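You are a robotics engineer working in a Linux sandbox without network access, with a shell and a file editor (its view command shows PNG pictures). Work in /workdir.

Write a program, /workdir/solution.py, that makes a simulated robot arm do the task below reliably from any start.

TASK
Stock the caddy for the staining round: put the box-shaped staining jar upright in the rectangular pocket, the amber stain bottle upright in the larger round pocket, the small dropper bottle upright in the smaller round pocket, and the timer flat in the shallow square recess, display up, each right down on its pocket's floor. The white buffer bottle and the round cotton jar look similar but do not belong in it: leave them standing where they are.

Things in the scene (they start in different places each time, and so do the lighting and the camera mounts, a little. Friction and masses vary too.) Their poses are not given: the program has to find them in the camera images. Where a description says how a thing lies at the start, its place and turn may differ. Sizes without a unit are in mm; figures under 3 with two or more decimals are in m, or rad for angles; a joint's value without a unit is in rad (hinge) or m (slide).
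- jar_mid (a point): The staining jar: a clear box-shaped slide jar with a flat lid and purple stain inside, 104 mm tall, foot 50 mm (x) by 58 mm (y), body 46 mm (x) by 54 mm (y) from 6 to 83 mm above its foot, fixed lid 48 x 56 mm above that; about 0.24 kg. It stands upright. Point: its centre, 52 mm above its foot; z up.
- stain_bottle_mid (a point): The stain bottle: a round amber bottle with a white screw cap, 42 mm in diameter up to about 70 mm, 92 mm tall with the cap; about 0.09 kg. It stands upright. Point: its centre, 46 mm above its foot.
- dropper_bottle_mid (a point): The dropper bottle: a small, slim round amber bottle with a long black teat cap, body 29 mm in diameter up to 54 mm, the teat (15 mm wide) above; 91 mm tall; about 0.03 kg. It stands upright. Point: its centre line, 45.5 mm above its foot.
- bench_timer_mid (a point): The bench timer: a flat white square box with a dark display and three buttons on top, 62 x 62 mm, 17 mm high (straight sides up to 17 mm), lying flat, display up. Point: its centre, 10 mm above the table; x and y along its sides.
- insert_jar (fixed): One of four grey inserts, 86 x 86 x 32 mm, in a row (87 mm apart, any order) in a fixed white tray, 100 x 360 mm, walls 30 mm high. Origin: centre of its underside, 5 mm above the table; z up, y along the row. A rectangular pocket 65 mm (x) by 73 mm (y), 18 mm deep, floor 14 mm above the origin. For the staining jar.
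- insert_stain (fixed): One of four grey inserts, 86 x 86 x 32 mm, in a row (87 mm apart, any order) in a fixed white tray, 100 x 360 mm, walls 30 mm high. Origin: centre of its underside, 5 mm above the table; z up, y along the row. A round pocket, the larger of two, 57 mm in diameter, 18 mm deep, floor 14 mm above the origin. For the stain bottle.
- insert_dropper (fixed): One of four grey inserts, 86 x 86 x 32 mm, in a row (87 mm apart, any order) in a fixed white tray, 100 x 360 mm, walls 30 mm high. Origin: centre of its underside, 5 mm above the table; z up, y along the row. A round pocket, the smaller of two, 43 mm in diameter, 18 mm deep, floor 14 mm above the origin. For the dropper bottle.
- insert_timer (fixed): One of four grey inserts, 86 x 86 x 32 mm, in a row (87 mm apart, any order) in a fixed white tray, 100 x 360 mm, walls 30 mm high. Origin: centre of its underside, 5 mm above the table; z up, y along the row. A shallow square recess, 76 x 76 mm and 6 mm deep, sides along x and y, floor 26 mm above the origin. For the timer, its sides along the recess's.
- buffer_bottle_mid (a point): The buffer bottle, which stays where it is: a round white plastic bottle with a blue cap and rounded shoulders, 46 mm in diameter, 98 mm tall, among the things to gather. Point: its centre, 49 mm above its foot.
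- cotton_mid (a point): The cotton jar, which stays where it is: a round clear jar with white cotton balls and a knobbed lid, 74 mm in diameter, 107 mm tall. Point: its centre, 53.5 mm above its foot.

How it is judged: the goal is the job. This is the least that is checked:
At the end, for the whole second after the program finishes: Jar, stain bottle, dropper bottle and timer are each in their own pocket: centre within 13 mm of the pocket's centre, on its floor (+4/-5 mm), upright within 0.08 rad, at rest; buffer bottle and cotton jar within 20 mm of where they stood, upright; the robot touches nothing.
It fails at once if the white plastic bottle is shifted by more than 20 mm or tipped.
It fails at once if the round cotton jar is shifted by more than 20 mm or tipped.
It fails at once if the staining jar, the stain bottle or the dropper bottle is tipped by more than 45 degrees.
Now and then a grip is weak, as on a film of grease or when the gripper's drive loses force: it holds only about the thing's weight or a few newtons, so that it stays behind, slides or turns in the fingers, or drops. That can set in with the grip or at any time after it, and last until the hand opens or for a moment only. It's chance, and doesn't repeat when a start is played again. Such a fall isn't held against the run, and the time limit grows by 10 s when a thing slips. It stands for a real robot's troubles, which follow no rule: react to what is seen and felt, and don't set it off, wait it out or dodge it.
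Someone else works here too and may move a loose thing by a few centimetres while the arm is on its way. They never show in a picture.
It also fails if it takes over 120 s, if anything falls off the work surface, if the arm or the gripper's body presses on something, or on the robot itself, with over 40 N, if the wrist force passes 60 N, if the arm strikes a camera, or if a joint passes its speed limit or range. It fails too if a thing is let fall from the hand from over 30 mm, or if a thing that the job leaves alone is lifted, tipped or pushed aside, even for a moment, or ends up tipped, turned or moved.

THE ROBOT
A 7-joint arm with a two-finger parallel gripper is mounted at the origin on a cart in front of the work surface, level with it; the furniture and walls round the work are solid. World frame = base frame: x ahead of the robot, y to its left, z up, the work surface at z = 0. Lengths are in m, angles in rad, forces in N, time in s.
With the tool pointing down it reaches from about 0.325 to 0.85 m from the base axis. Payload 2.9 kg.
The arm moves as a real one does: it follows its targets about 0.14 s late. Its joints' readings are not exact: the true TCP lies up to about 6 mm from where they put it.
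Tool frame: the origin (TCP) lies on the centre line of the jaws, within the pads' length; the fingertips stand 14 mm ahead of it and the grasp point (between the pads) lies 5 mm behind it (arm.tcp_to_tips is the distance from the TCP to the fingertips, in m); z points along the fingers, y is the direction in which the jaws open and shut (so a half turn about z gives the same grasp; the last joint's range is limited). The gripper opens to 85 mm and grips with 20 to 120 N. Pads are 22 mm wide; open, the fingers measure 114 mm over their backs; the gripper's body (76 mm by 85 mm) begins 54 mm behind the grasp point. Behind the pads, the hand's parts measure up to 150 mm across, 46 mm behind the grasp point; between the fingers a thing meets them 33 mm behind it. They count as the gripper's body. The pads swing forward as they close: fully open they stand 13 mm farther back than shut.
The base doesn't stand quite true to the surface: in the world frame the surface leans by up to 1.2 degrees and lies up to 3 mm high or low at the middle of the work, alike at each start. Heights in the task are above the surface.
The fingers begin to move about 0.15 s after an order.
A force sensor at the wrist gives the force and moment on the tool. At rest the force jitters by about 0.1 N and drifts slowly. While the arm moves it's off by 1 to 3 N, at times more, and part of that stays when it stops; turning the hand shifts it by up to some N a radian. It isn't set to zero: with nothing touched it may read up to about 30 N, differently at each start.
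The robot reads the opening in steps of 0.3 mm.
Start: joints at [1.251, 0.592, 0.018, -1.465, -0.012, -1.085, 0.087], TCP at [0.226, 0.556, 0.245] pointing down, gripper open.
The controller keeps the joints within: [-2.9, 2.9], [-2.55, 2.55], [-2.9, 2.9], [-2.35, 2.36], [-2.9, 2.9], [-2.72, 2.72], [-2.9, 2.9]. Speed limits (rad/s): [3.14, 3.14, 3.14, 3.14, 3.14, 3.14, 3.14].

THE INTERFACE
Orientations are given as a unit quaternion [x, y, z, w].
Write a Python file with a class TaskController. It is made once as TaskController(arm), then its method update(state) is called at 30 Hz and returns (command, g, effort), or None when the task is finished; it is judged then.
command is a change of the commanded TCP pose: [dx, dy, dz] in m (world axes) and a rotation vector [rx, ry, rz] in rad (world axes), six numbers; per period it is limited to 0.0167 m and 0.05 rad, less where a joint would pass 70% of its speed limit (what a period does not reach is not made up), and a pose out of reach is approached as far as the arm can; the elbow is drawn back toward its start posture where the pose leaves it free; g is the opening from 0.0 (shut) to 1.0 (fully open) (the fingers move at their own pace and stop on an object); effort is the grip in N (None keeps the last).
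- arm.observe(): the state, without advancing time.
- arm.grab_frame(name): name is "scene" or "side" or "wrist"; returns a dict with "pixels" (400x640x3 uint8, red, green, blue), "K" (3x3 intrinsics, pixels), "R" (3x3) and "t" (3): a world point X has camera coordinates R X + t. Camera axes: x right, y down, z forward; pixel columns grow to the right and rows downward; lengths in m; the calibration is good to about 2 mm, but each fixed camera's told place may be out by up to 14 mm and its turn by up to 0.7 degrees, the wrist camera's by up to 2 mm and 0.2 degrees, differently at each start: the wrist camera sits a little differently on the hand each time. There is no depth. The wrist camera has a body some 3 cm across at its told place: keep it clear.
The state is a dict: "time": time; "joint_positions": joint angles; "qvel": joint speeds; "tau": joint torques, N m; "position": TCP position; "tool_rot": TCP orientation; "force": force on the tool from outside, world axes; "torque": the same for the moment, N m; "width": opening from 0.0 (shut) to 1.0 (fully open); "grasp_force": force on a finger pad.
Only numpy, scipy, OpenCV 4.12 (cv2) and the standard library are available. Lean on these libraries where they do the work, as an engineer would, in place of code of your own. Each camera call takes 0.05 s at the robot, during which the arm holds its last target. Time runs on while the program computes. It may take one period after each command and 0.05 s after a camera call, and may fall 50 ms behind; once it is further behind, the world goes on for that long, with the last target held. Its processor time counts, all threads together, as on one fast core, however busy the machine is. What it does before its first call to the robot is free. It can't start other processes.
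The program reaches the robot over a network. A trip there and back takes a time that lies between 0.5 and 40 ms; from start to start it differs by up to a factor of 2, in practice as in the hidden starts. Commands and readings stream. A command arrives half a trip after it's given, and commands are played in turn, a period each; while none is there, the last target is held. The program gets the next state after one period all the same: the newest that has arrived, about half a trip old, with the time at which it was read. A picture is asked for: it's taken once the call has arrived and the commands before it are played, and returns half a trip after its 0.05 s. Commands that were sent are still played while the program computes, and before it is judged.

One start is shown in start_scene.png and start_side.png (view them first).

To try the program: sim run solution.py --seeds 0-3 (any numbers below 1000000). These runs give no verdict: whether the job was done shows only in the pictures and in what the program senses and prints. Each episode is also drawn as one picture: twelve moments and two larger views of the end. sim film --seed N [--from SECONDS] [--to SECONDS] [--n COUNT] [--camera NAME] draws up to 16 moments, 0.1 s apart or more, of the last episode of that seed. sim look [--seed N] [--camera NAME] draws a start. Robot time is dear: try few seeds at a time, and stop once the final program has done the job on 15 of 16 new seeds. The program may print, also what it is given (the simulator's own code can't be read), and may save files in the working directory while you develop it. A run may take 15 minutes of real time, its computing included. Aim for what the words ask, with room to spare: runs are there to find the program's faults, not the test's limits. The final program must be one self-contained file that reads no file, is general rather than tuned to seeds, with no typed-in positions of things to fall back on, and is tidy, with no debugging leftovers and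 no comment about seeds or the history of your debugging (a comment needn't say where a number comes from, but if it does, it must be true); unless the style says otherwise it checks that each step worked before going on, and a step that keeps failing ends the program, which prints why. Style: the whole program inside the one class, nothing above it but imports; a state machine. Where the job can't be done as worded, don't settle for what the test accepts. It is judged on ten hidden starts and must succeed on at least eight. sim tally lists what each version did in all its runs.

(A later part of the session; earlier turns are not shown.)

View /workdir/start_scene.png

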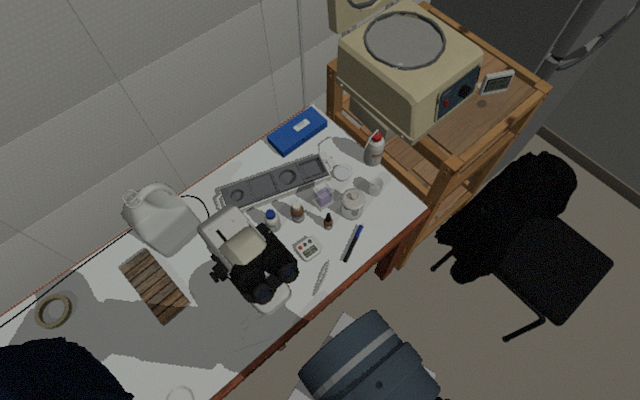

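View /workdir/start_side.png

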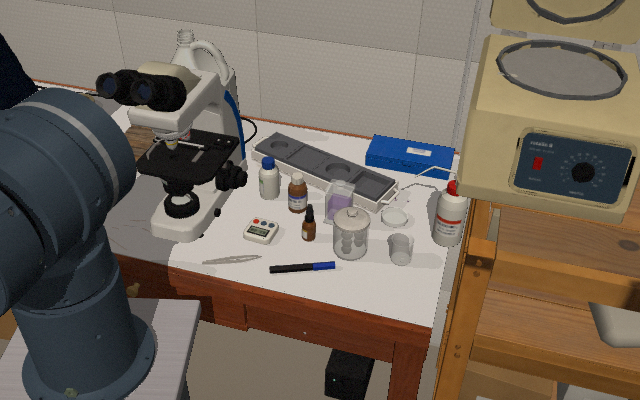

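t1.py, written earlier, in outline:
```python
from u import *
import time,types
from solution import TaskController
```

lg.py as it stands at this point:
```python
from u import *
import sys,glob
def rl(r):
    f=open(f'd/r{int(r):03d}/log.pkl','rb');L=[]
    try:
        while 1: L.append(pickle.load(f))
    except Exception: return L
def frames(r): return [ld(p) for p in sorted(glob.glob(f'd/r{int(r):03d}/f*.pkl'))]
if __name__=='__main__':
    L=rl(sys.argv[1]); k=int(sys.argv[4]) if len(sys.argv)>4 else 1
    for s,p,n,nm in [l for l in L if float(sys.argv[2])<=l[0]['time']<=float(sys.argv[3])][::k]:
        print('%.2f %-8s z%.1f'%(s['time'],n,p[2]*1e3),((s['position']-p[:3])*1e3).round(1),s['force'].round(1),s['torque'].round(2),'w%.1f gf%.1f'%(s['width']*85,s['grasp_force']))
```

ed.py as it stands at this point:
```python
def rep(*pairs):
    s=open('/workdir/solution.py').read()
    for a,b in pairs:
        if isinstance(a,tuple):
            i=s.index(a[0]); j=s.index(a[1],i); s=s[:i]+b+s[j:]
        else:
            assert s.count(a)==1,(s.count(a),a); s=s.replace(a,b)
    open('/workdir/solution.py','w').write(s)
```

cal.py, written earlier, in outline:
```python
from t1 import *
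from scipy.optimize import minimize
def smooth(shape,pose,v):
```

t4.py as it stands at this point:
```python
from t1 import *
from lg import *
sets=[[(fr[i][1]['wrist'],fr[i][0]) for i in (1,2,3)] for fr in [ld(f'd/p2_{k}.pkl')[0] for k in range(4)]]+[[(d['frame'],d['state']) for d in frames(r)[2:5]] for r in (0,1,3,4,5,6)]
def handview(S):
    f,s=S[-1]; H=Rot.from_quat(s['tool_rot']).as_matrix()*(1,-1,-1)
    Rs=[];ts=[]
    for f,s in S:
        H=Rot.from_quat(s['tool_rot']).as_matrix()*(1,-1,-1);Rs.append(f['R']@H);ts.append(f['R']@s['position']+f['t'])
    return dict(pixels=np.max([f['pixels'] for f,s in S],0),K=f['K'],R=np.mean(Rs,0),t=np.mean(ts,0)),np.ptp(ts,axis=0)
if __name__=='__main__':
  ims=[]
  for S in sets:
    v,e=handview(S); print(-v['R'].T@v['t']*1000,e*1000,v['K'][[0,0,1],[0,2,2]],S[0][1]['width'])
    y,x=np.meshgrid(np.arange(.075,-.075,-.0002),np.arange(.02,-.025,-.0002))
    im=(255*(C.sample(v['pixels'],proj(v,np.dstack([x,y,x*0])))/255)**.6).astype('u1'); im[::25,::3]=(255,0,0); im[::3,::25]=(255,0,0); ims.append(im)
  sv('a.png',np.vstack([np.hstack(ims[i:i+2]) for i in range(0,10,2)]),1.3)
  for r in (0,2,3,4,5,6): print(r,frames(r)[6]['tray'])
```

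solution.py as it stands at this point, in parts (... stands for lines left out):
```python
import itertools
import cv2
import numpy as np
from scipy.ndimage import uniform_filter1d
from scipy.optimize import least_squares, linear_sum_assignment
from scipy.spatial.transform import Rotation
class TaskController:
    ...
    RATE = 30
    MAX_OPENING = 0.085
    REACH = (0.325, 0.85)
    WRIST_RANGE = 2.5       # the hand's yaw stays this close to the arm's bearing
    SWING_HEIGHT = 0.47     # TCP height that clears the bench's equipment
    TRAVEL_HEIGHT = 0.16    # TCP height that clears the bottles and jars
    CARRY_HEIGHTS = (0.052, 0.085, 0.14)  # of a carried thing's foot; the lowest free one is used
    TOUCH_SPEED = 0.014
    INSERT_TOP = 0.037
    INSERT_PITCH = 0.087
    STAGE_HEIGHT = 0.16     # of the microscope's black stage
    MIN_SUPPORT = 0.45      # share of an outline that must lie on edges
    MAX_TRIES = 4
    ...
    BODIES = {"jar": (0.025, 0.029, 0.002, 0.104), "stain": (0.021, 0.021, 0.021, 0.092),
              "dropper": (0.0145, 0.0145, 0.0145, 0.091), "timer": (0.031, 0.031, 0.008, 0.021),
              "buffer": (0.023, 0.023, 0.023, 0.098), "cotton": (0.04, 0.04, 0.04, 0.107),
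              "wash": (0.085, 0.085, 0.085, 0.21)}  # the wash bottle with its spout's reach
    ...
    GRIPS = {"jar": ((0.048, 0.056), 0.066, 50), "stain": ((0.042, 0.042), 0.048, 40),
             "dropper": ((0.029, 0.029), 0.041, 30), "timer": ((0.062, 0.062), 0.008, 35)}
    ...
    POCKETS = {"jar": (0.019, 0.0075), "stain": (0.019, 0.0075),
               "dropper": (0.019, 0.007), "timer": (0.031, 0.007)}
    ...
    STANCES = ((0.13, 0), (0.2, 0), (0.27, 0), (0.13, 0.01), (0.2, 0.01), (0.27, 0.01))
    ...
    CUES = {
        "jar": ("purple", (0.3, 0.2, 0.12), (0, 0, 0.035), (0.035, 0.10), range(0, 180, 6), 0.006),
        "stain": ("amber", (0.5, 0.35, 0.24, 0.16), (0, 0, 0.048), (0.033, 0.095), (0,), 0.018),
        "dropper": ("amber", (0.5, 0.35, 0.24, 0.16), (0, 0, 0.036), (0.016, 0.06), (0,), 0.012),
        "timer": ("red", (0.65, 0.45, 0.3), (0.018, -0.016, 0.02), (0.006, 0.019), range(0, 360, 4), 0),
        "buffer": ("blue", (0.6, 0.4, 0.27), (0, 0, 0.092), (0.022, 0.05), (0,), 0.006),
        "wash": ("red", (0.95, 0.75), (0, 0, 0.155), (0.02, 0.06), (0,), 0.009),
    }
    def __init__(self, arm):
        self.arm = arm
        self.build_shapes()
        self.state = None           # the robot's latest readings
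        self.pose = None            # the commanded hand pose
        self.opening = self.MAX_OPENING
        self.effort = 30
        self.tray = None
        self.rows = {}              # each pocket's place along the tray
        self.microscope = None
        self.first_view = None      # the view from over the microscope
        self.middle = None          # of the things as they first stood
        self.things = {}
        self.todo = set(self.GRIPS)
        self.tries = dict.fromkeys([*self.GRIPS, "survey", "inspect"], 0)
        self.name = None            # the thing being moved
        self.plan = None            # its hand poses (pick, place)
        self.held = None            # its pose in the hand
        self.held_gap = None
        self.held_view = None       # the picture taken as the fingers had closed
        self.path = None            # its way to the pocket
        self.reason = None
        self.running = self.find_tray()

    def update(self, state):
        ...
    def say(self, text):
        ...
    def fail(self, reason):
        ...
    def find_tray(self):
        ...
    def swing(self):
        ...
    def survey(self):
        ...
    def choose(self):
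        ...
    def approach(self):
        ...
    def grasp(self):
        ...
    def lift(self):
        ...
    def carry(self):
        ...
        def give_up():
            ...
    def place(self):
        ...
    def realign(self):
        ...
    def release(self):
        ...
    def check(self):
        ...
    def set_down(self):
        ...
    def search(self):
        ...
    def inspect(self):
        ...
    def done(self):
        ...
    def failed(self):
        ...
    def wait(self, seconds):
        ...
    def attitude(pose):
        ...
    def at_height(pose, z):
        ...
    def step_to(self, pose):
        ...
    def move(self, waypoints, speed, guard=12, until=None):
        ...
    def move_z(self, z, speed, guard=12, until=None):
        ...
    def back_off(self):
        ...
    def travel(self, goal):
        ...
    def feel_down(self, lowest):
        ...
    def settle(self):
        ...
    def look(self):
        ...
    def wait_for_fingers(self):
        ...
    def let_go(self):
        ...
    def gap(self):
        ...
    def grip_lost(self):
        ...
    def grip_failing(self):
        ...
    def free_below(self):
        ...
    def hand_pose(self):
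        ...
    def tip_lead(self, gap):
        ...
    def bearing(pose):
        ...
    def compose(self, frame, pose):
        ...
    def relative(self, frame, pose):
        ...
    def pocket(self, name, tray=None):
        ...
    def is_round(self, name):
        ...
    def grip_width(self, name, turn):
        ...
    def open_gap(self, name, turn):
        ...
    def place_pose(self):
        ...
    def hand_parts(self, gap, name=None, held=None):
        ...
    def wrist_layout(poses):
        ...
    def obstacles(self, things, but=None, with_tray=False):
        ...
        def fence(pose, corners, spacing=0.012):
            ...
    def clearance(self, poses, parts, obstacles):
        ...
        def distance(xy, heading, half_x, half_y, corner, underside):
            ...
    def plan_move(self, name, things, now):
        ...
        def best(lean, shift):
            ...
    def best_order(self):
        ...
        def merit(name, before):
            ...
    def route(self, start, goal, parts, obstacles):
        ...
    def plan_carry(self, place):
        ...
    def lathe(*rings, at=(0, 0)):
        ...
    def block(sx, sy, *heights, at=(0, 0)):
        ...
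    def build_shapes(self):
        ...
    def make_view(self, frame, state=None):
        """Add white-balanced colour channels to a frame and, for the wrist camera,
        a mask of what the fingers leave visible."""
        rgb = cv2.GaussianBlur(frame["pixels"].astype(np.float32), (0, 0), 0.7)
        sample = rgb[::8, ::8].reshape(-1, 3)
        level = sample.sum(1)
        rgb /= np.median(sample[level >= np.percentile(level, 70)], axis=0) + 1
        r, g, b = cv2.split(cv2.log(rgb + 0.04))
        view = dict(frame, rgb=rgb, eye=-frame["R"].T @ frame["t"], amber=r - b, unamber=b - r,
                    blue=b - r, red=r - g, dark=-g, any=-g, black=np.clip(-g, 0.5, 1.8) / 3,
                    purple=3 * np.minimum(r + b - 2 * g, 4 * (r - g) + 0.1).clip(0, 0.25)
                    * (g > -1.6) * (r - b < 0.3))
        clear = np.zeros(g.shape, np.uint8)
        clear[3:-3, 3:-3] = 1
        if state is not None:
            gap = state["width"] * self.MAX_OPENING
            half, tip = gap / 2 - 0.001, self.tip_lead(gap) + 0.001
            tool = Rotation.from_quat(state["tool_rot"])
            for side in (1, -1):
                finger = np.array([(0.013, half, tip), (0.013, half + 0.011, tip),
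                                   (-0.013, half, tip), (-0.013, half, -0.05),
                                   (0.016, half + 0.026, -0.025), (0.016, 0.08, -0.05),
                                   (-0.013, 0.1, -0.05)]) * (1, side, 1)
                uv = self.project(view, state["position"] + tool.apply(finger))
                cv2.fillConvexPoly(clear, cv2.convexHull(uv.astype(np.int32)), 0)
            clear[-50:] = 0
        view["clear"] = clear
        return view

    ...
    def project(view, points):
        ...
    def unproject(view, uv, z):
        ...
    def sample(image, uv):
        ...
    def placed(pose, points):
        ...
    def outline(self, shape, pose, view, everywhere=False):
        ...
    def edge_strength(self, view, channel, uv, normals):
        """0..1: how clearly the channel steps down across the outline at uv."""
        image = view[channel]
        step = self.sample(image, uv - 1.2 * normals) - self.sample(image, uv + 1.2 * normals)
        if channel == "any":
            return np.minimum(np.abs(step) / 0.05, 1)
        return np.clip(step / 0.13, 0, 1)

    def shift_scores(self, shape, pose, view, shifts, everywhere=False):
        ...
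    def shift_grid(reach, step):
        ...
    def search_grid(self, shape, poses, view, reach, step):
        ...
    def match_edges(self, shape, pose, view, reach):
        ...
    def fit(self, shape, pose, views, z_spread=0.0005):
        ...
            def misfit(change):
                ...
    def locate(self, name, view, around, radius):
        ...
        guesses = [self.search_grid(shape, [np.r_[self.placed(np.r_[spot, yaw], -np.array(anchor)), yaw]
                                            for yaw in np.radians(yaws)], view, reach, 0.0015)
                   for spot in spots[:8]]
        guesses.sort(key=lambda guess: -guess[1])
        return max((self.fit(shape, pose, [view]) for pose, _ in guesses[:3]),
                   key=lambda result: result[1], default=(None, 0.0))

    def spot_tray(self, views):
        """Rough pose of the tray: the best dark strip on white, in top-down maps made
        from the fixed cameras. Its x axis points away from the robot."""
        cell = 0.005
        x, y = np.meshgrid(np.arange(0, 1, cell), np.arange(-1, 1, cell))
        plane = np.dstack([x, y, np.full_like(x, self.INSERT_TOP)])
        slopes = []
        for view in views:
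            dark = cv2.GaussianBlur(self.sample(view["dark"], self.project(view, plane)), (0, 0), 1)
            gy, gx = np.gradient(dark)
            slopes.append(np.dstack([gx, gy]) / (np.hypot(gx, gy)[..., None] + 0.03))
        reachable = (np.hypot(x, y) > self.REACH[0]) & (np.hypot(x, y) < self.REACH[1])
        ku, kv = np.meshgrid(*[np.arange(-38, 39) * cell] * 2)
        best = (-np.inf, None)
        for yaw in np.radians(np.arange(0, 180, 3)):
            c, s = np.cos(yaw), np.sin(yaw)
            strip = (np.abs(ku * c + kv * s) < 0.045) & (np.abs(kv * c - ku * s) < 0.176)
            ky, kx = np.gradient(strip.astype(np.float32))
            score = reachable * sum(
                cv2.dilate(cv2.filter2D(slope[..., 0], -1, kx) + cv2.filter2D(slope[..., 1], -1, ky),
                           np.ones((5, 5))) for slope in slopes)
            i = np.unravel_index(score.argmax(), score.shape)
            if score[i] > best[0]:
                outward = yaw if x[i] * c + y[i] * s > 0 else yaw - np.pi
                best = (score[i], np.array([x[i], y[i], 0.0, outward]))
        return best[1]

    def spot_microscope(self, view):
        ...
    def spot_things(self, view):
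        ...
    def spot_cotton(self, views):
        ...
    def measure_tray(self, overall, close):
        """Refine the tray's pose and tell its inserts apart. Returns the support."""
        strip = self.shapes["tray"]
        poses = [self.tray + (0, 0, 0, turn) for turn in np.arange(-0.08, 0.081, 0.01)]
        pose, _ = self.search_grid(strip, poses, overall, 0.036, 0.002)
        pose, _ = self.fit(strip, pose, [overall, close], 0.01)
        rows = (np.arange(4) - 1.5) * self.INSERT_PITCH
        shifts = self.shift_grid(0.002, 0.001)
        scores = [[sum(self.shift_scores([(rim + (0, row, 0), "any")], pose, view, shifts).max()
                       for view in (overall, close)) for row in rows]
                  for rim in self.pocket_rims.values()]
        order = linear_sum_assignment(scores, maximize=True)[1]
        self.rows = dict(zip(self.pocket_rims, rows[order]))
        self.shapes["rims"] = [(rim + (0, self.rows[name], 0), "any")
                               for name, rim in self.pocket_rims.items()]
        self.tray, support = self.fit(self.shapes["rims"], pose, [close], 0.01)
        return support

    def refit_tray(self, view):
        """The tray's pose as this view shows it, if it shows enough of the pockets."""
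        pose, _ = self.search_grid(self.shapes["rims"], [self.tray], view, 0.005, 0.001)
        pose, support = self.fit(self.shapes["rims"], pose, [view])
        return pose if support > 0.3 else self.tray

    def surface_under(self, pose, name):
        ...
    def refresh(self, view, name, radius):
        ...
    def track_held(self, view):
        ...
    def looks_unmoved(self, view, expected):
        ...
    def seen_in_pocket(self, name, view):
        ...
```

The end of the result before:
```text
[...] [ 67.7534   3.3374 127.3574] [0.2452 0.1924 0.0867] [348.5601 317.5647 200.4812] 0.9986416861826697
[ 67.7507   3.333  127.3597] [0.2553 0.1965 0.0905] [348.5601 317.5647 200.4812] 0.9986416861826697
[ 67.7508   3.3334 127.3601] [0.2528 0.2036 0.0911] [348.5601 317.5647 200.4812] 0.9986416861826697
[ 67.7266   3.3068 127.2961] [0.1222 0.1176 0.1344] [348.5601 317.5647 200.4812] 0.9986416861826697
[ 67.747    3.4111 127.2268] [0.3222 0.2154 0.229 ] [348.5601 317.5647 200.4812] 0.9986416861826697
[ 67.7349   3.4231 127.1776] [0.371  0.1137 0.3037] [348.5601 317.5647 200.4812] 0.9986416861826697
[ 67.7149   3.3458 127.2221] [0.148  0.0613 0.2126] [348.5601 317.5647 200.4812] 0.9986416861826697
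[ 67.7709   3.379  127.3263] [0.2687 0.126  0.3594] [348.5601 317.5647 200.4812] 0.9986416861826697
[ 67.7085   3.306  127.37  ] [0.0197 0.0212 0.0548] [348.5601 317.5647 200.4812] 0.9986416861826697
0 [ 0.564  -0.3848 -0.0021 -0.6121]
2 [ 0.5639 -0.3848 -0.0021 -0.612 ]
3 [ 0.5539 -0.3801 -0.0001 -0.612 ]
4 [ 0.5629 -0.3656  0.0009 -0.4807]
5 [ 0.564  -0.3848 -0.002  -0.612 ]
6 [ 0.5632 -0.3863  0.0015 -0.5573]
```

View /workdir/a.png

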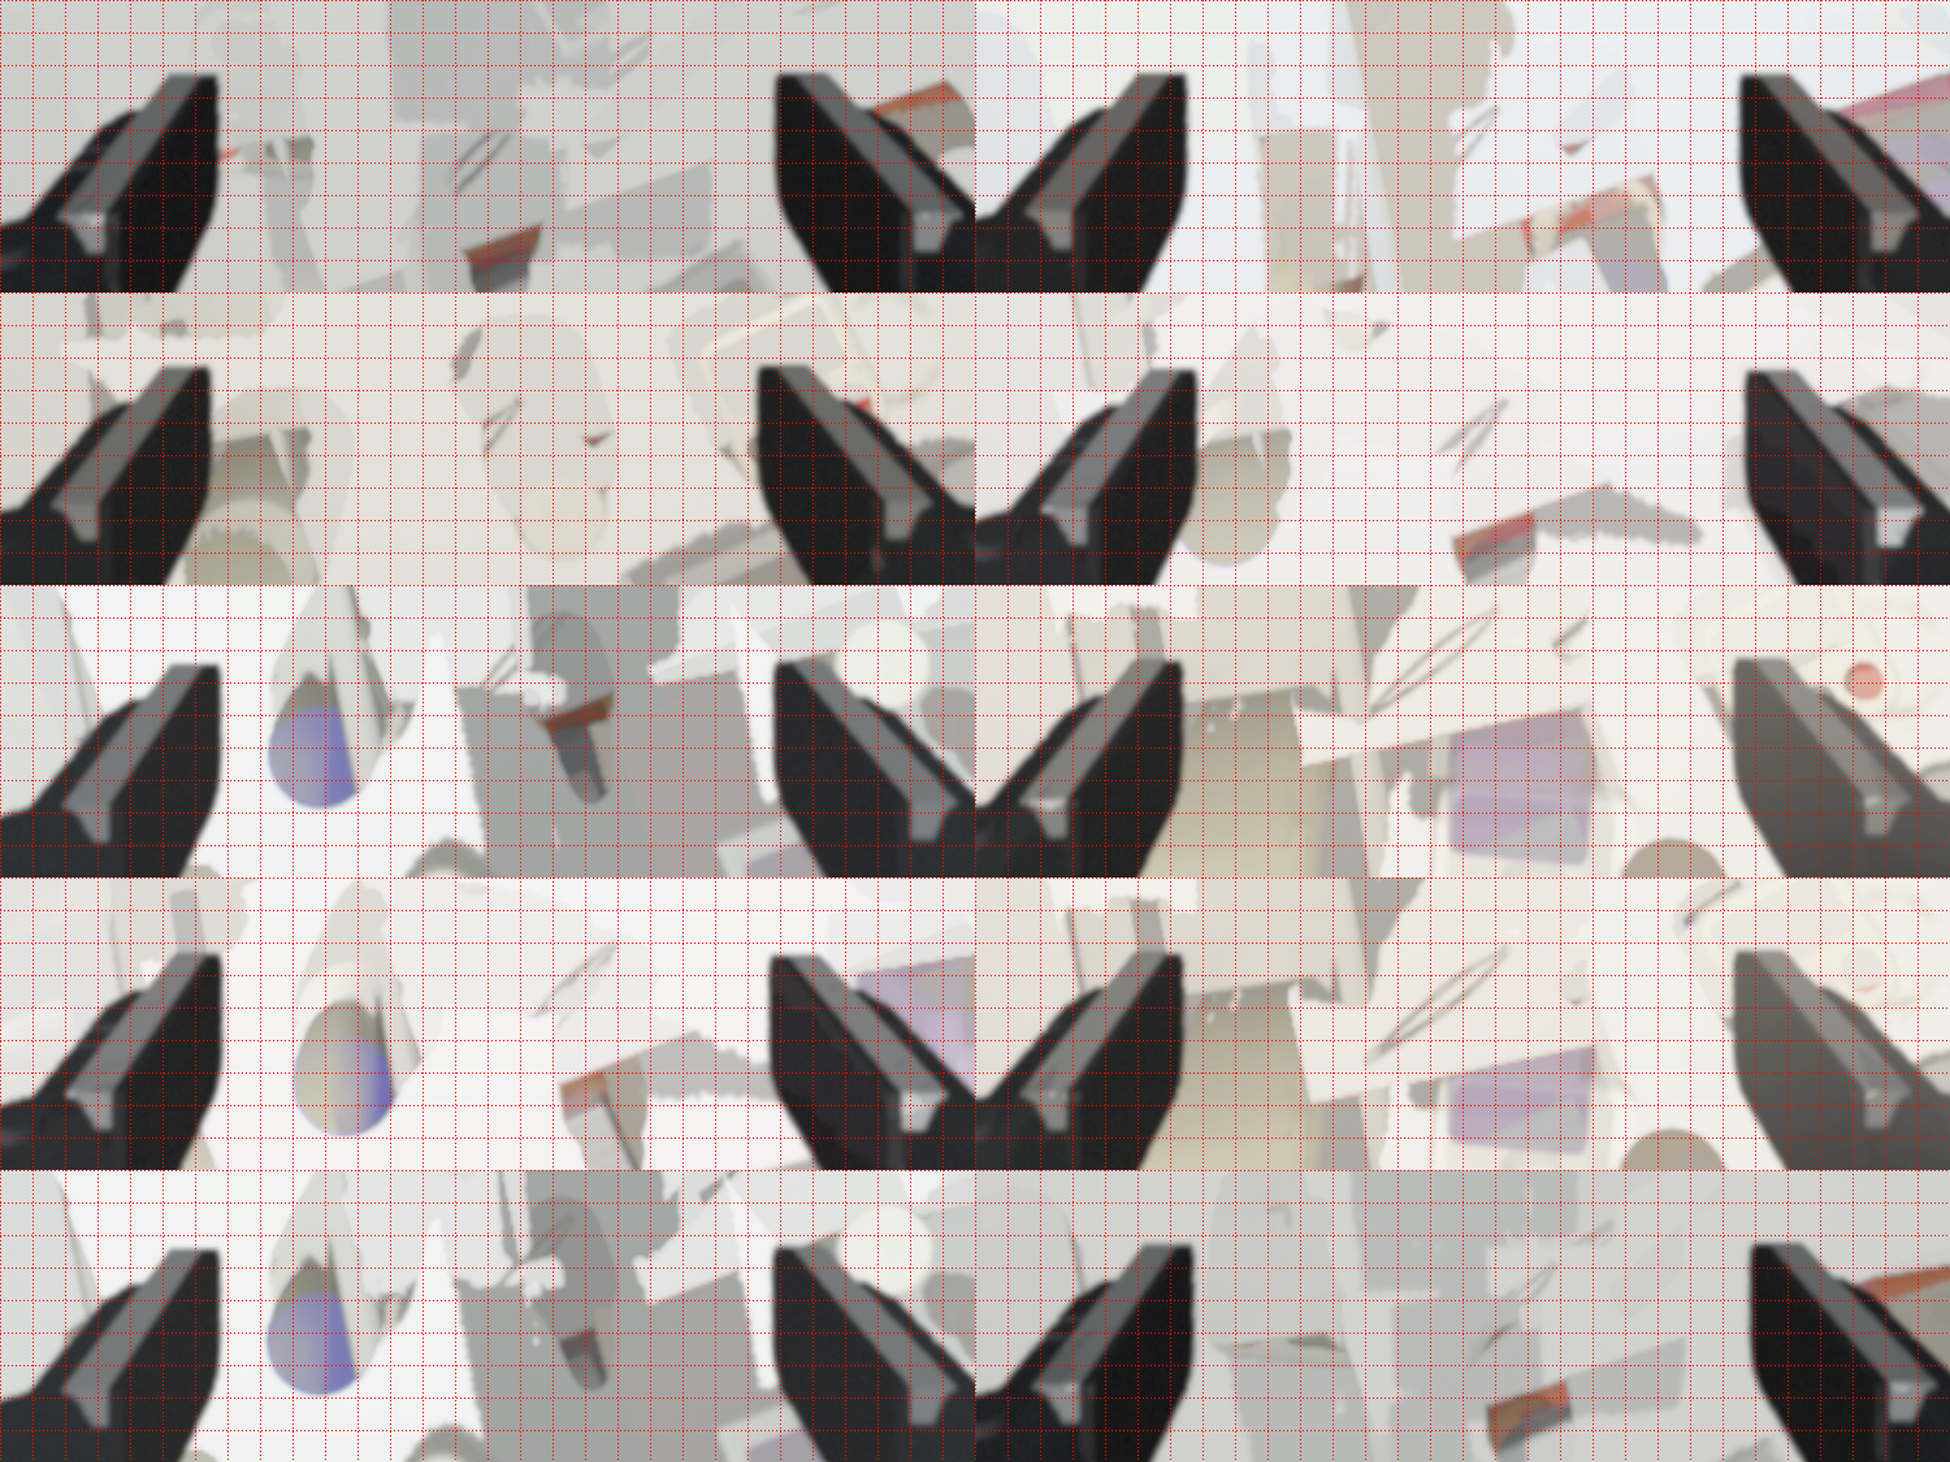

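```bash
cd /workdir; cat > t5.py <<'E'
from t1 import *
from lg import *
import sys
def obs(r):
    F=[d for d in frames(r) if d['cam']=='wrist']; T=F[4]['things']; O=[]; moved=set()
    for d in F:
        if d['st']=='grasp': moved.add(d['name'])
        v=C.make_view(d['frame'],d['state'])
        for n in ('buffer','timer','jar','stain','cotton'):
            if n in moved: continue
            sh=C.shapes[n]; full=sum(len(p) for p,_,_ in C.outline(sh,T[n],v,True)); vis=sum(len(p) for p,_,_ in C.outline(sh,T[n],v))
            if vis<.8*full or vis<20: continue
            p,s=C.fit(sh,C.search_grid(sh,[T[n]],v,.008,.001)[0],[v],.00001)
            if s>.7: O.append((n,p,v['eye'],d['pose'][3],d['state']['joint_positions'],sh[0][0][:,2].mean(),d['state']['time']))
    return O
for r in map(int,sys.argv[1:]):
    O=obs(r); names=sorted({o[0] for o in O}); A=[];b=[]
    for n,p,eye,yaw,q,h,t in O:
        D=eye[2]-h; c,s=np.cos(yaw),np.sin(yaw); Rz=np.array([[c,-s],[s,c]]); c,s=np.cos(q[0]),np.sin(q[0]); Rb=np.array([[c,-s],[s,c]])
        a=np.zeros((2,3*len(names)));i=names.index(n);a[:,3*i:3*i+2]=np.eye(2); a[:,3*i+2]=(p[:2]-eye[:2])/D
        A.append(np.c_[Rz,Rz*(D-.138)/.1,Rb*D/.1,a]);b.append(p[:2]*1000)
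    A=np.vstack(A);b=np.hstack(b); reg=np.zeros((2,A.shape[1]));reg[:,2:4]=np.eye(2)*.3
    x=np.linalg.lstsq(np.r_[A,reg],np.r_[b,0,0],rcond=None)[0]
    print(r,len(O),'cam@tips',x[:2],'per100',x[2:4],'arm per100',x[4:6],'dz',x[8::3]+O[0][1][2]*1000,names,'res',(A@x-b).std().round(2),'yaws',np.ptp([o[3] for o in O]).round(1))
E
OMP_NUM_THREADS=1 python3 t5.py 2 3 4 5 6
```

```text
2 42 cam@tips [-2.3739 -1.9095] per100 [0.2571 0.8026] arm per100 [-0.3515 -1.1182] dz [-1.6024  5.0752 -0.3864  4.2431 -0.0496] ['buffer', 'cotton', 'jar', 'stain', 'timer'] res 0.59 yaws 2.6
3 44 cam@tips [-2.686  -1.4032] per100 [0.3146 0.1674] arm per100 [-0.6168 -1.0045] dz [-2.1047  6.3292 -0.5508  1.4587  0.5119] ['buffer', 'cotton', 'jar', 'stain', 'timer'] res 0.56 yaws 1.8
4 47 cam@tips [-1.2686  1.0649] per100 [-0.0456  0.0723] arm per100 [-0.0207 -0.832 ] dz [-0.0533  1.619  -1.77    1.2526 -1.1011] ['buffer', 'cotton', 'jar', 'stain', 'timer'] res 0.7 yaws 2.7
5 21 cam@tips [-2.8494 -1.9488] per100 [0.1321 0.1969] arm per100 [ 0.1505 -0.7932] dz [-2.8707  3.4499  3.3292  3.8809 -0.5529] ['buffer', 'cotton', 'jar', 'stain', 'timer'] res 0.41 yaws 2.5
6 31 cam@tips [-0.8904 -4.104 ] per100 [-0.7104  2.4793] arm per100 [-0.266 -2.903] dz [ 1.904  -0.5629  0.647   8.776  -0.1275] ['buffer', 'cotton', 'jar', 'stain', 'timer'] res 0.35 yaws 0.7
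```

```bash
cd /workdir; python3 - <<'E'
from ed import rep
rep(
('''            "tray": [''','''            "fingertips": [(np.array([(10.5, 42.5, 0), (10.5, 49.5, 0), (4.5, 55.3, 0),
                                      (-10, 55.3, 0), (-10, 42.5, 0)]) * (1, side, 1) / 1000, "dark")
                           for side in (1, -1)],
            "tray": ['''),
('''    def spot_tray(self''','''    def calibrate_camera(self, shots):
        """Find how far the wrist camera's told place is out, from where the open fingertips
        show in some (frame, state) pairs. Their brightest blend has a pale background."""
        frame, state = shots[-1]
        hand = self.hand_axes(state)
        view = self.make_view({"pixels": np.max([shot[0]["pixels"] for shot in shots], axis=0),
                               "K": frame["K"], "R": frame["R"] @ hand,
                               "t": frame["R"] @ state["position"] + frame["t"]})
        shape = self.shapes["fingertips"]
        pose, _ = self.search_grid(shape, [np.zeros(4)], view, 0.004, 0.0005)
        pose, support = self.fit(shape, pose, [view], 0.003)
        if support > 0.3:
            self.camera_error = pose[:3]

    @staticmethod
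    def hand_axes(state):
        """The hand's frame: x toward the camera, z up the fingers."""
        return Rotation.from_quat(state["tool_rot"]).as_matrix() * (1, -1, -1)

    def spot_tray(self'''),
('''        view = dict(frame, rgb=rgb, eye=-frame["R"].T @ frame["t"], amber=r - b, unamber=b - r,
''','''        t = frame["t"]
        if state is not None:
            t = t + frame["R"] @ self.hand_axes(state) @ self.camera_error
        view = dict(frame, t=t, eye=-frame["R"].T @ t, rgb=rgb, amber=r - b, unamber=b - r,
'''),
('''        self.tray = None
''','''        self.camera_error = np.zeros(3)
        self.tray = None
'''))
E
cat > t6.py <<'E'
from cal import *
from t4 import sets
obs=[];ims=[]
for S in sets:
    C.camera_error=np.zeros(3);C.calibrate_camera(S); V=[C.make_view(*s) for s in S]; C.tray=np.array([.563,-.378,0,-.56]); u=C.measure_tray(V[1],V[2])
    print(C.camera_error*1000,round(u,2),C.tray,C.fit(C.shapes['rims'],C.tray,V[1:],.01)[0][2].round(4),C.fit(C.shapes['tray'],C.tray,V[2:],.01)); obs.append((V[2],C.tray))
    im=cv2.resize((255*(V[2]['pixels']/255)**.7).astype('u1'),None,fx=2,fy=2,interpolation=cv2.INTER_CUBIC); draw(im,C.shapes['rims']+C.shapes['tray'],C.tray,V[2],2); ims.append(im[100:460,120:1160])
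sv('a.png',np.vstack([np.hstack(ims[i:i+2]) for i in range(0,10,2)]))
E
OMP_NUM_THREADS=1 python3 t6.py
```

View /workdir/a.png

```text
[-1.2328 -1.3633  0.9324] 0.72 [ 0.5654 -0.3843 -0.0022 -0.557 ] -0.0024 (array([ 0.5622, -0.3906,  0.0085, -0.56  ]), np.float64(0.9333333333333333))
[-1.64   -0.0927  0.0023] 0.71 [ 0.5601 -0.367  -0.0001 -0.5013] -0.0001 (array([ 0.5614, -0.3679, -0.0004, -0.5033]), np.float64(0.6111111111111112))
[-2.4081  0.5213 -1.4682] 0.81 [ 0.5758 -0.3866  0.0005 -0.591 ] 0.0004 (array([ 0.5765, -0.3871,  0.    , -0.589 ]), np.float64(0.6222222222222222))
[-2.7526 -1.3707 -1.1587] 0.74 [ 0.5565 -0.3806  0.0012 -0.6122] 0.0004 (array([ 0.5591, -0.3796,  0.0078, -0.6108]), np.float64(0.9333333333333333))
[-1.9565 -1.3286 -0.2034] 0.77 [ 0.5664 -0.3848 -0.0018 -0.6122] -0.0058 (array([ 0.5648, -0.3894,  0.0049, -0.6088]), np.float64(0.8444444444444444))
[-1.9192  0.6787 -0.4261] 0.8 [ 0.5638 -0.3671  0.0009 -0.476 ] 0.0008 (array([ 0.5653, -0.3681,  0.0007, -0.478 ]), np.float64(0.6222222222222222))
[-2.8385 -1.3434 -1.2581] 0.76 [ 0.557  -0.3807  0.0012 -0.612 ] 0.001 (array([ 0.555 , -0.3856,  0.0071, -0.6101]), np.float64(0.9777777777777777))
[-1.8868  0.6824 -0.4541] 0.8 [ 0.5642 -0.3671  0.0013 -0.4806] 0.001 (array([ 0.5652, -0.368 ,  0.0005, -0.4784]), np.float64(0.6222222222222222))
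[-1.9178 -1.336   0.0505] 0.74 [ 0.5663 -0.3848 -0.0021 -0.612 ] -0.0063 (array([ 0.5648, -0.3894,  0.0047, -0.6086]), np.float64(0.8222222222222222))
[-1.2424 -1.3365  0.9095] 0.8 [ 0.5649 -0.3858  0.0006 -0.5572] 0.0005 (array([ 0.566 , -0.3869,  0.0004, -0.5587]), np.float64(0.6))
```

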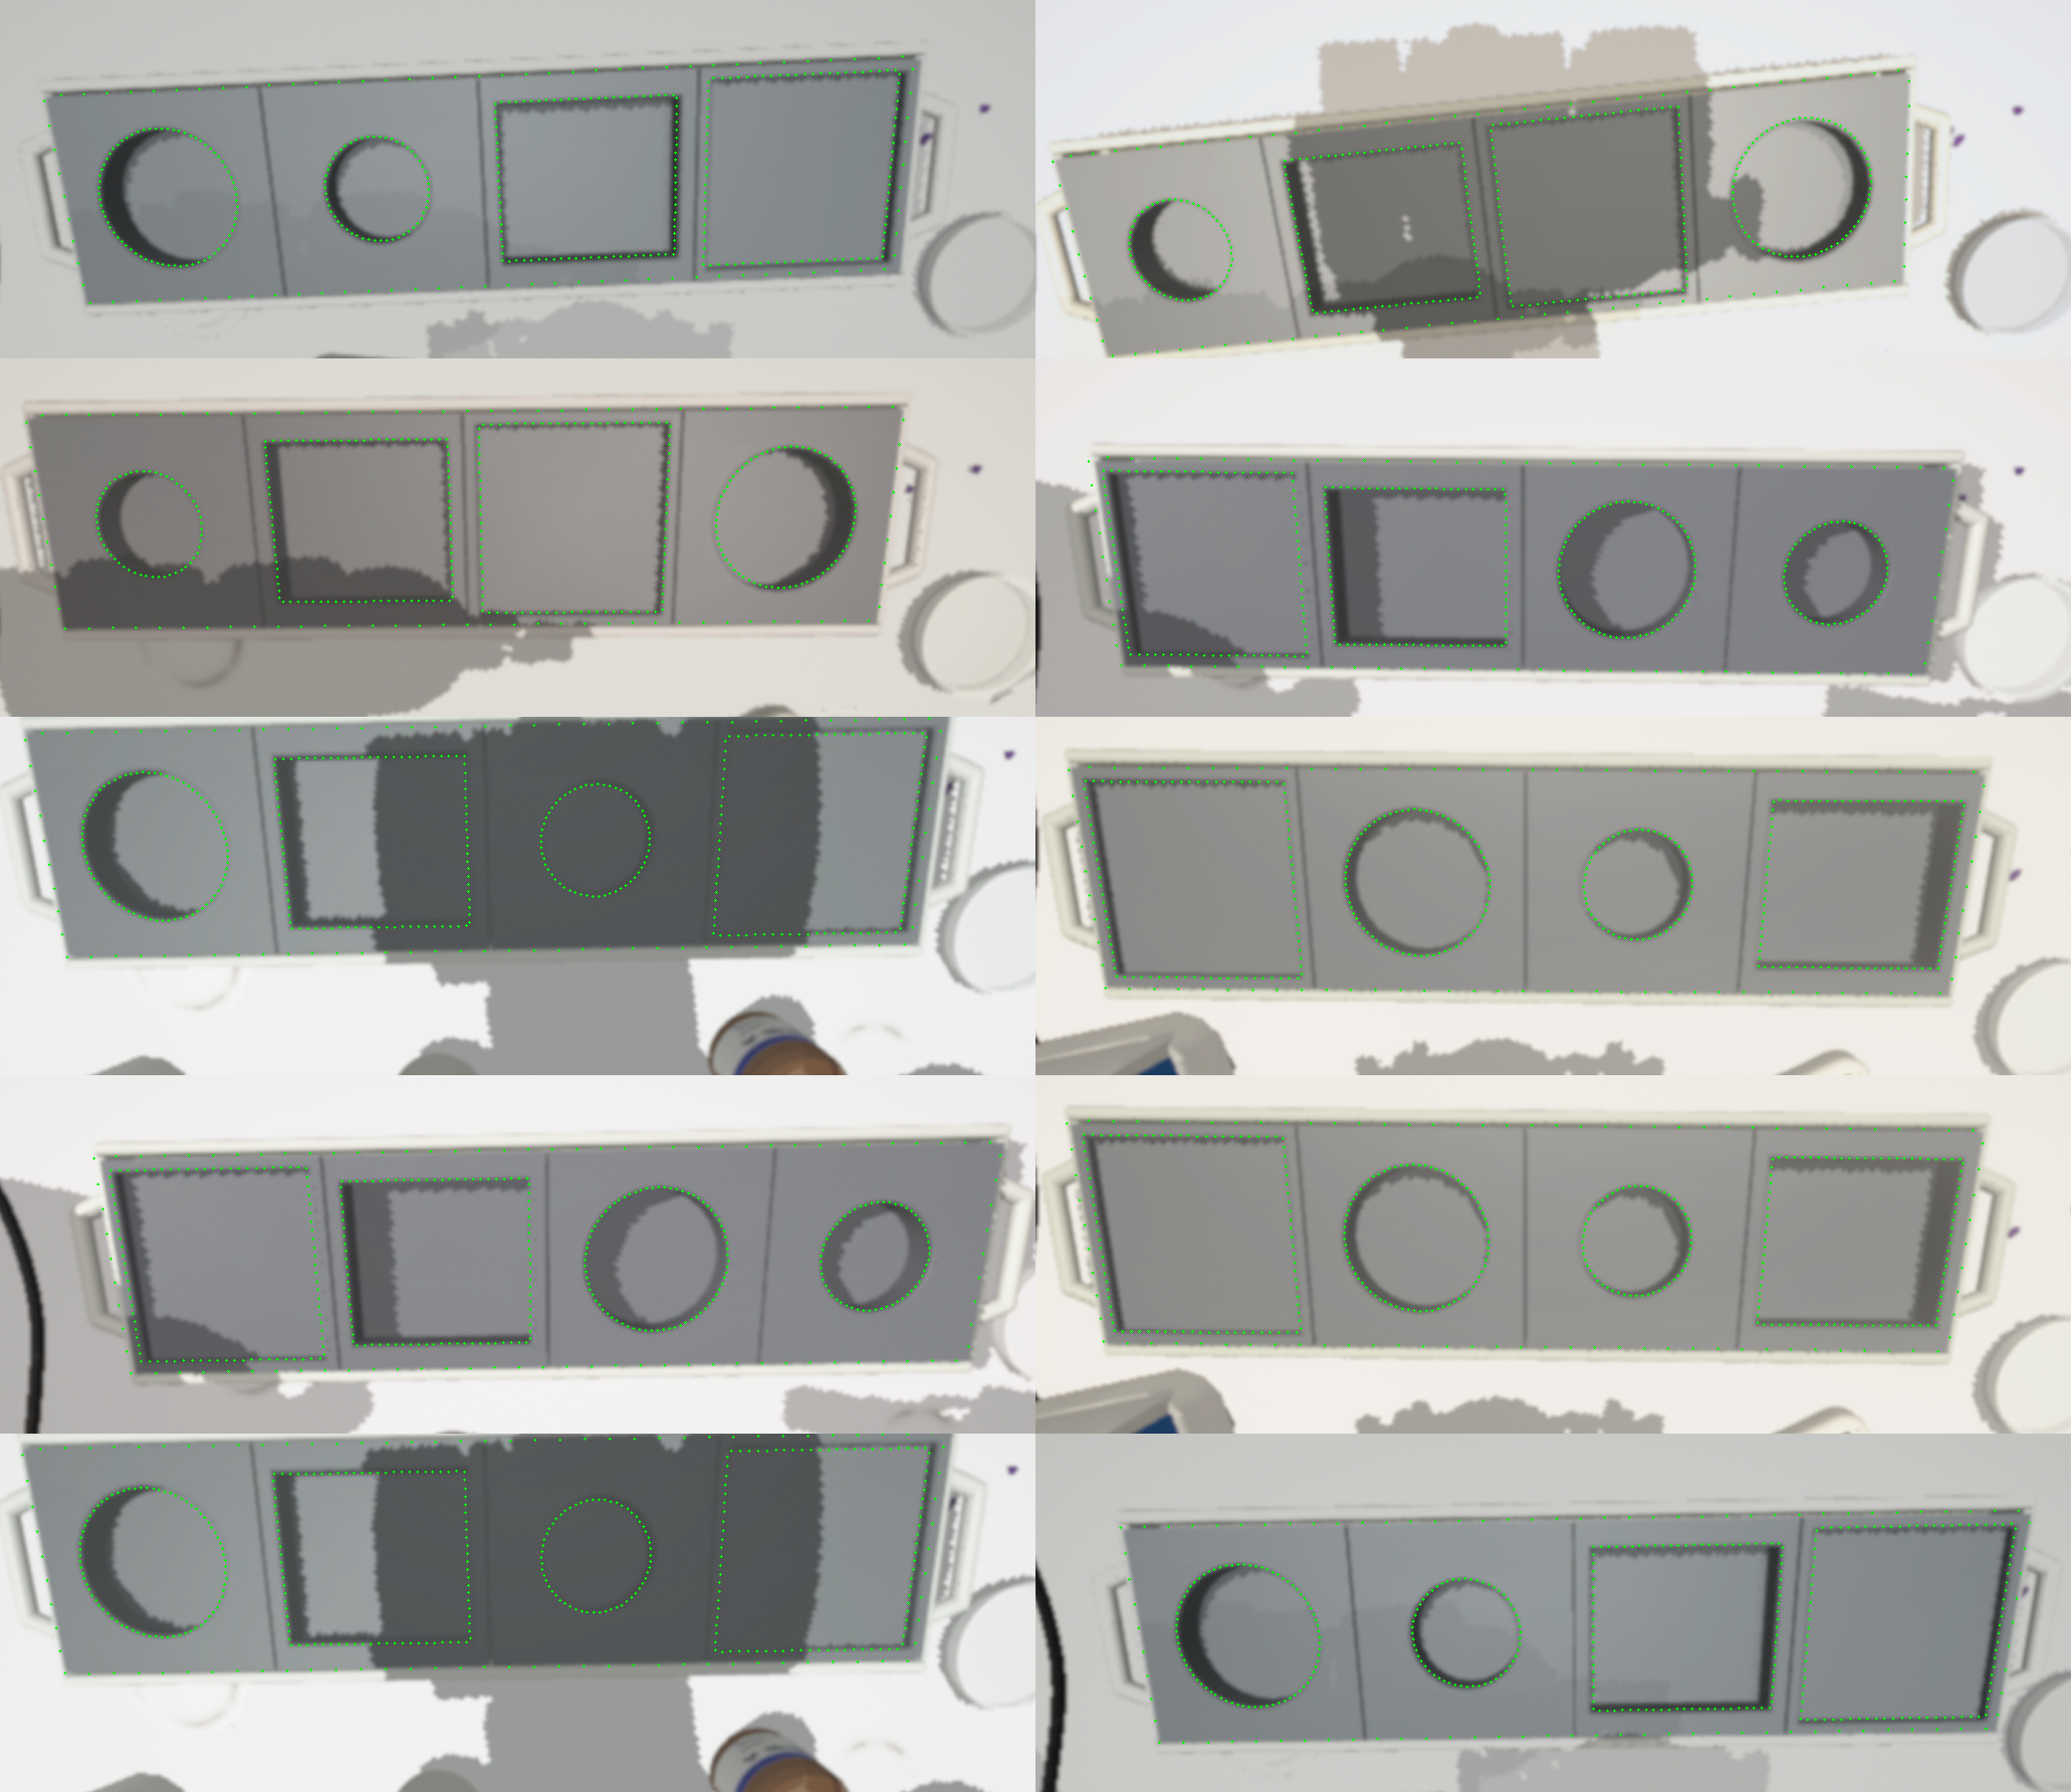

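```bash
cd /workdir; python3 - <<'E'
from ed import rep
rep(
('''        return np.clip(step / 0.13, 0, 1)''','''        return np.clip(step / (0.05 if channel == "hollow" else 0.13), 0, 1)'''),
('dark=-g, any=-g,','dark=-g, hollow=-g, any=-g,'),
('[(rim + (0, row, 0), "any")]','[(rim + (0, row, 0), "hollow")]'),
(('        self.shapes["rims"] =','    def refit_tray'),'''        fits = []
        for slope in np.arange(-0.03, 0.031, 0.01):  # the bench is not quite level
            rims = [(rim + (0, self.rows[name], 0), "hollow") for name, rim in self.pocket_rims.items()]
            for rim, _ in rims:
                rim[:, 2] += slope * rim[:, 1]
            start, _ = self.search_grid(rims, [pose + (0, 0, dz, 0) for dz in (-0.006, -0.003, 0, 0.003)],
                                        close, 0.004, 0.001)
            fitted, support = self.fit(rims, start, [close], 0.01)
            sharpness = self.shift_scores(rims, fitted, close, np.zeros((1, 3)))[0]
            fits.append((sharpness + support, fitted, rims, support, slope))
        print([round(f[0],2) for f in fits],[round(f[1][2]*1000,1) for f in fits])
        _, self.tray, self.shapes["rims"], support, slope = max(fits, key=lambda fit: fit[0])
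        return support

'''))
E
OMP_NUM_THREADS=1 python3 t6.py
```

```text
[np.float64(1.38), np.float64(1.49), np.float64(1.44), np.float64(1.43), np.float64(1.36), np.float64(1.35), np.float64(1.23)] [np.float64(4.5), np.float64(4.5), np.float64(4.6), np.float64(4.6), np.float64(0.3), np.float64(0.4), np.float64(0.5)]
[-1.2328 -1.3633  0.9324] 0.7 [ 0.5639 -0.3863  0.0045 -0.559 ] 0.0044 (array([ 0.5622, -0.3905,  0.0084, -0.5599]), np.float64(0.9333333333333333))
[np.float64(1.31), np.float64(1.34), np.float64(1.37), np.float64(1.29), np.float64(1.34), np.float64(1.33), np.float64(1.25)] [np.float64(0.4), np.float64(0.7), np.float64(0.9), np.float64(0.5), np.float64(1.8), np.float64(2.5), np.float64(0.8)]
[-1.64   -0.0927  0.0023] 0.61 [ 0.5599 -0.3665  0.0009 -0.5046] 0.0005 (array([ 0.5615, -0.3679, -0.0004, -0.5032]), np.float64(0.6111111111111112))
[np.float64(1.29), np.float64(1.36), np.float64(1.38), np.float64(1.33), np.float64(1.31), np.float64(1.28), np.float64(1.21)] [np.float64(0.5), np.float64(1.3), np.float64(0.9), np.float64(1.1), np.float64(2.2), np.float64(3.0), np.float64(1.7)]
[-2.4081  0.5213 -1.4682] 0.67 [ 0.5756 -0.3861  0.0009 -0.5918] 0.0008 (array([ 0.5782, -0.3837,  0.0071, -0.5921]), np.float64(0.9111111111111111))
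[np.float64(1.58), np.float64(1.64), np.float64(1.7), np.float64(1.67), np.float64(1.66), np.float64(1.64), np.float64(1.54)] [np.float64(1.5), np.float64(0.9), np.float64(0.8), np.float64(3.6), np.float64(3.0), np.float64(2.2), np.float64(1.3)]
[-2.7526 -1.3707 -1.1587] 0.83 [ 0.5566 -0.3803  0.0008 -0.6102] 0.0006 (array([ 0.5539, -0.3871,  0.0081, -0.6111]), np.float64(0.9666666666666667))
[np.float64(1.31), np.float64(1.31), np.float64(1.25), np.float64(1.17), np.float64(1.3), np.float64(1.28), np.float64(1.18)] [np.float64(4.7), np.float64(4.8), np.float64(4.8), np.float64(1.9), np.float64(0.6), np.float64(0.6), np.float64(0.7)]
[-1.9565 -1.3286 -0.2034] 0.63 [ 0.5659 -0.3873  0.0048 -0.6092] 0.0049 (array([ 0.5641, -0.3902,  0.0063, -0.6087]), np.float64(0.8222222222222222))
[np.float64(1.4), np.float64(1.44), np.float64(1.45), np.float64(1.61), np.float64(1.55), np.float64(1.53), np.float64(1.46)] [np.float64(0.8), np.float64(0.9), np.float64(0.9), np.float64(0.8), np.float64(0.8), np.float64(4.3), np.float64(4.3)]
[-1.9192  0.6787 -0.4261] 0.77 [ 0.5638 -0.3674  0.0008 -0.4791] 0.0005 (array([ 0.5653, -0.3681,  0.0007, -0.478 ]), np.float64(0.6222222222222222))
[np.float64(1.59), np.float64(1.63), np.float64(1.67), np.float64(1.68), np.float64(1.67), np.float64(1.66), np.float64(1.61)] [np.float64(1.2), np.float64(0.9), np.float64(0.9), np.float64(2.2), np.float64(3.5), np.float64(2.9), np.float64(2.1)]
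[-2.8385 -1.3434 -1.2581] 0.8 [ 0.5571 -0.3805  0.0022 -0.6108] 0.0016 (array([ 0.5599, -0.3788,  0.0083, -0.6104]), np.float64(0.9333333333333333))
[np.float64(1.51), np.float64(1.4), np.float64(1.47), np.float64(1.64), np.float64(1.52), np.float64(1.39), np.float64(1.43)] [np.float64(5.9), np.float64(1.3), np.float64(1.0), np.float64(0.8), np.float64(1.0), np.float64(-2.9), np.float64(4.4)]
[-1.8868  0.6824 -0.4541] 0.82 [ 0.5638 -0.3674  0.0008 -0.4793] 0.0006 (array([ 0.5652, -0.368 ,  0.0005, -0.4785]), np.float64(0.6222222222222222))
[np.float64(1.32), np.float64(1.32), np.float64(1.26), np.float64(1.22), np.float64(1.29), np.float64(1.26), np.float64(1.02)] [np.float64(4.4), np.float64(4.6), np.float64(4.6), np.float64(0.5), np.float64(0.3), np.float64(0.2), np.float64(4.7)]
[-1.9178 -1.336   0.0505] 0.64 [ 0.5659 -0.3873  0.0046 -0.6091] 0.0046 (array([ 0.5648, -0.3893,  0.0047, -0.6092]), np.float64(0.8444444444444444))
[np.float64(1.54), np.float64(1.51), np.float64(1.48), np.float64(1.4), np.float64(1.37), np.float64(1.27), np.float64(1.31)] [np.float64(0.3), np.float64(0.5), np.float64(4.7), np.float64(4.9), np.float64(0.8), np.float64(-1.8), np.float64(-2.7)]
[-1.2424 -1.3365  0.9095] 0.72 [ 0.5658 -0.3836  0.0003 -0.5569] 0.0002 (array([ 0.5636, -0.3902,  0.0077, -0.5604]), np.float64(0.9111111111111111))
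```

```bash
cd /workdir; cat > t7.py <<'E'
from cal import *
from t4 import sets
import io,contextlib
for S in sets:
    C.camera_error=np.zeros(3);C.calibrate_camera(S); V=[C.make_view(*s) for s in S]; C.tray=np.array([.563,-.378,0,-.56])
    with contextlib.redirect_stdout(io.StringIO()): C.measure_tray(V[1],V[2])
    v=V[2]; T=C.tray.copy();T[2]=.0007
    def prof(P0,d):
        s=np.arange(-.012,.012,.0001); P=P0[:,None]+s[:,None]*d
        return s,C.sample(v['rgb'][...,1].copy(),C.project(v,C.placed(T,P)))
    out=[]
    xs=np.linspace(-.03,.03,30)
    for y in (-.087,0,.087):
        s,p=prof(np.c_[xs,xs*0+y,xs*0+.037],np.array([0,1,0])); p=p.mean(0); p=p[np.abs(s)<.004]; out.append(s[np.abs(s)<.004][(p-cv2.GaussianBlur(p[None],(0,0),15)[0]).argmin()])
    for y in (-1,1):
        s,p=prof(np.c_[xs,xs*0+y*.1735,xs*0+.037],np.array([0,y,0])); out.append(s[np.median(np.gradient(cv2.GaussianBlur(p,(13,1),4),axis=1),0).argmax()]*y)
    for x in (-1,1):
      for a,b in ((-.17,-.1),(.1,.17)):
        ys=np.linspace(a,b,30); s,p=prof(np.c_[ys*0+x*.043,ys,ys*0+.037],np.array([x,0,0])); out.append(s[np.median(np.gradient(cv2.GaussianBlur(p,(13,1),4),axis=1),0).argmax()]*x)
    o=np.array(out)*1000; print('seams',o[:3].round(1),'ends',o[3:5].round(1),'front',o[5:7].round(1),'back',o[7:].round(1),C.rows['timer'])
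E
OMP_NUM_THREADS=1 python3 t7.py
```

```text
seams [ 1.6 -3.9  1.4] ends [1.  0.4] front [-1.5 -0.7] back [1.1 1.2] -0.1305
seams [0.5 0.7 0.1] ends [-11.1   6.3] front [-1.1 -0.5] back [1.8 1.6] -0.0435
seams [0.5 0.7 0.3] ends [ 0.1 -1.2] front [-1.1 -0.4] back [1.5 1. ] -0.0435
seams [-0.6 -0.2 -0.9] ends [-10.8  -2.8] front [-1.  -0.2] back [2.1 1.8] 0.1305
seams [1.1 1.4 1.2] ends [0.8 0.3] front [-1.4 -1. ] back [1.  0.9] -0.1305
seams [0.9 1.  0.9] ends [ 0.2 -0. ] front [-1.2 -0.7] back [1.6 1.5] 0.1305
seams [-0.9 -0.7 -0.8] ends [-9.6 -2.3] front [-1.  -0.4] back [1.9 1.3] 0.1305
seams [0.9 1.4 0.9] ends [ 0.1 -0. ] front [-1.2 -0.6] back [1.7 1.4] 0.1305
seams [1.2 1.4 1.1] ends [0.9 0.2] front [-1.3 -0.9] back [1.  0.9] -0.1305
seams [-1.9 -1.7 -1.7] ends [-11.2  -2.7] front [-1.3  0. ] back [1.5 2.1] -0.1305
```

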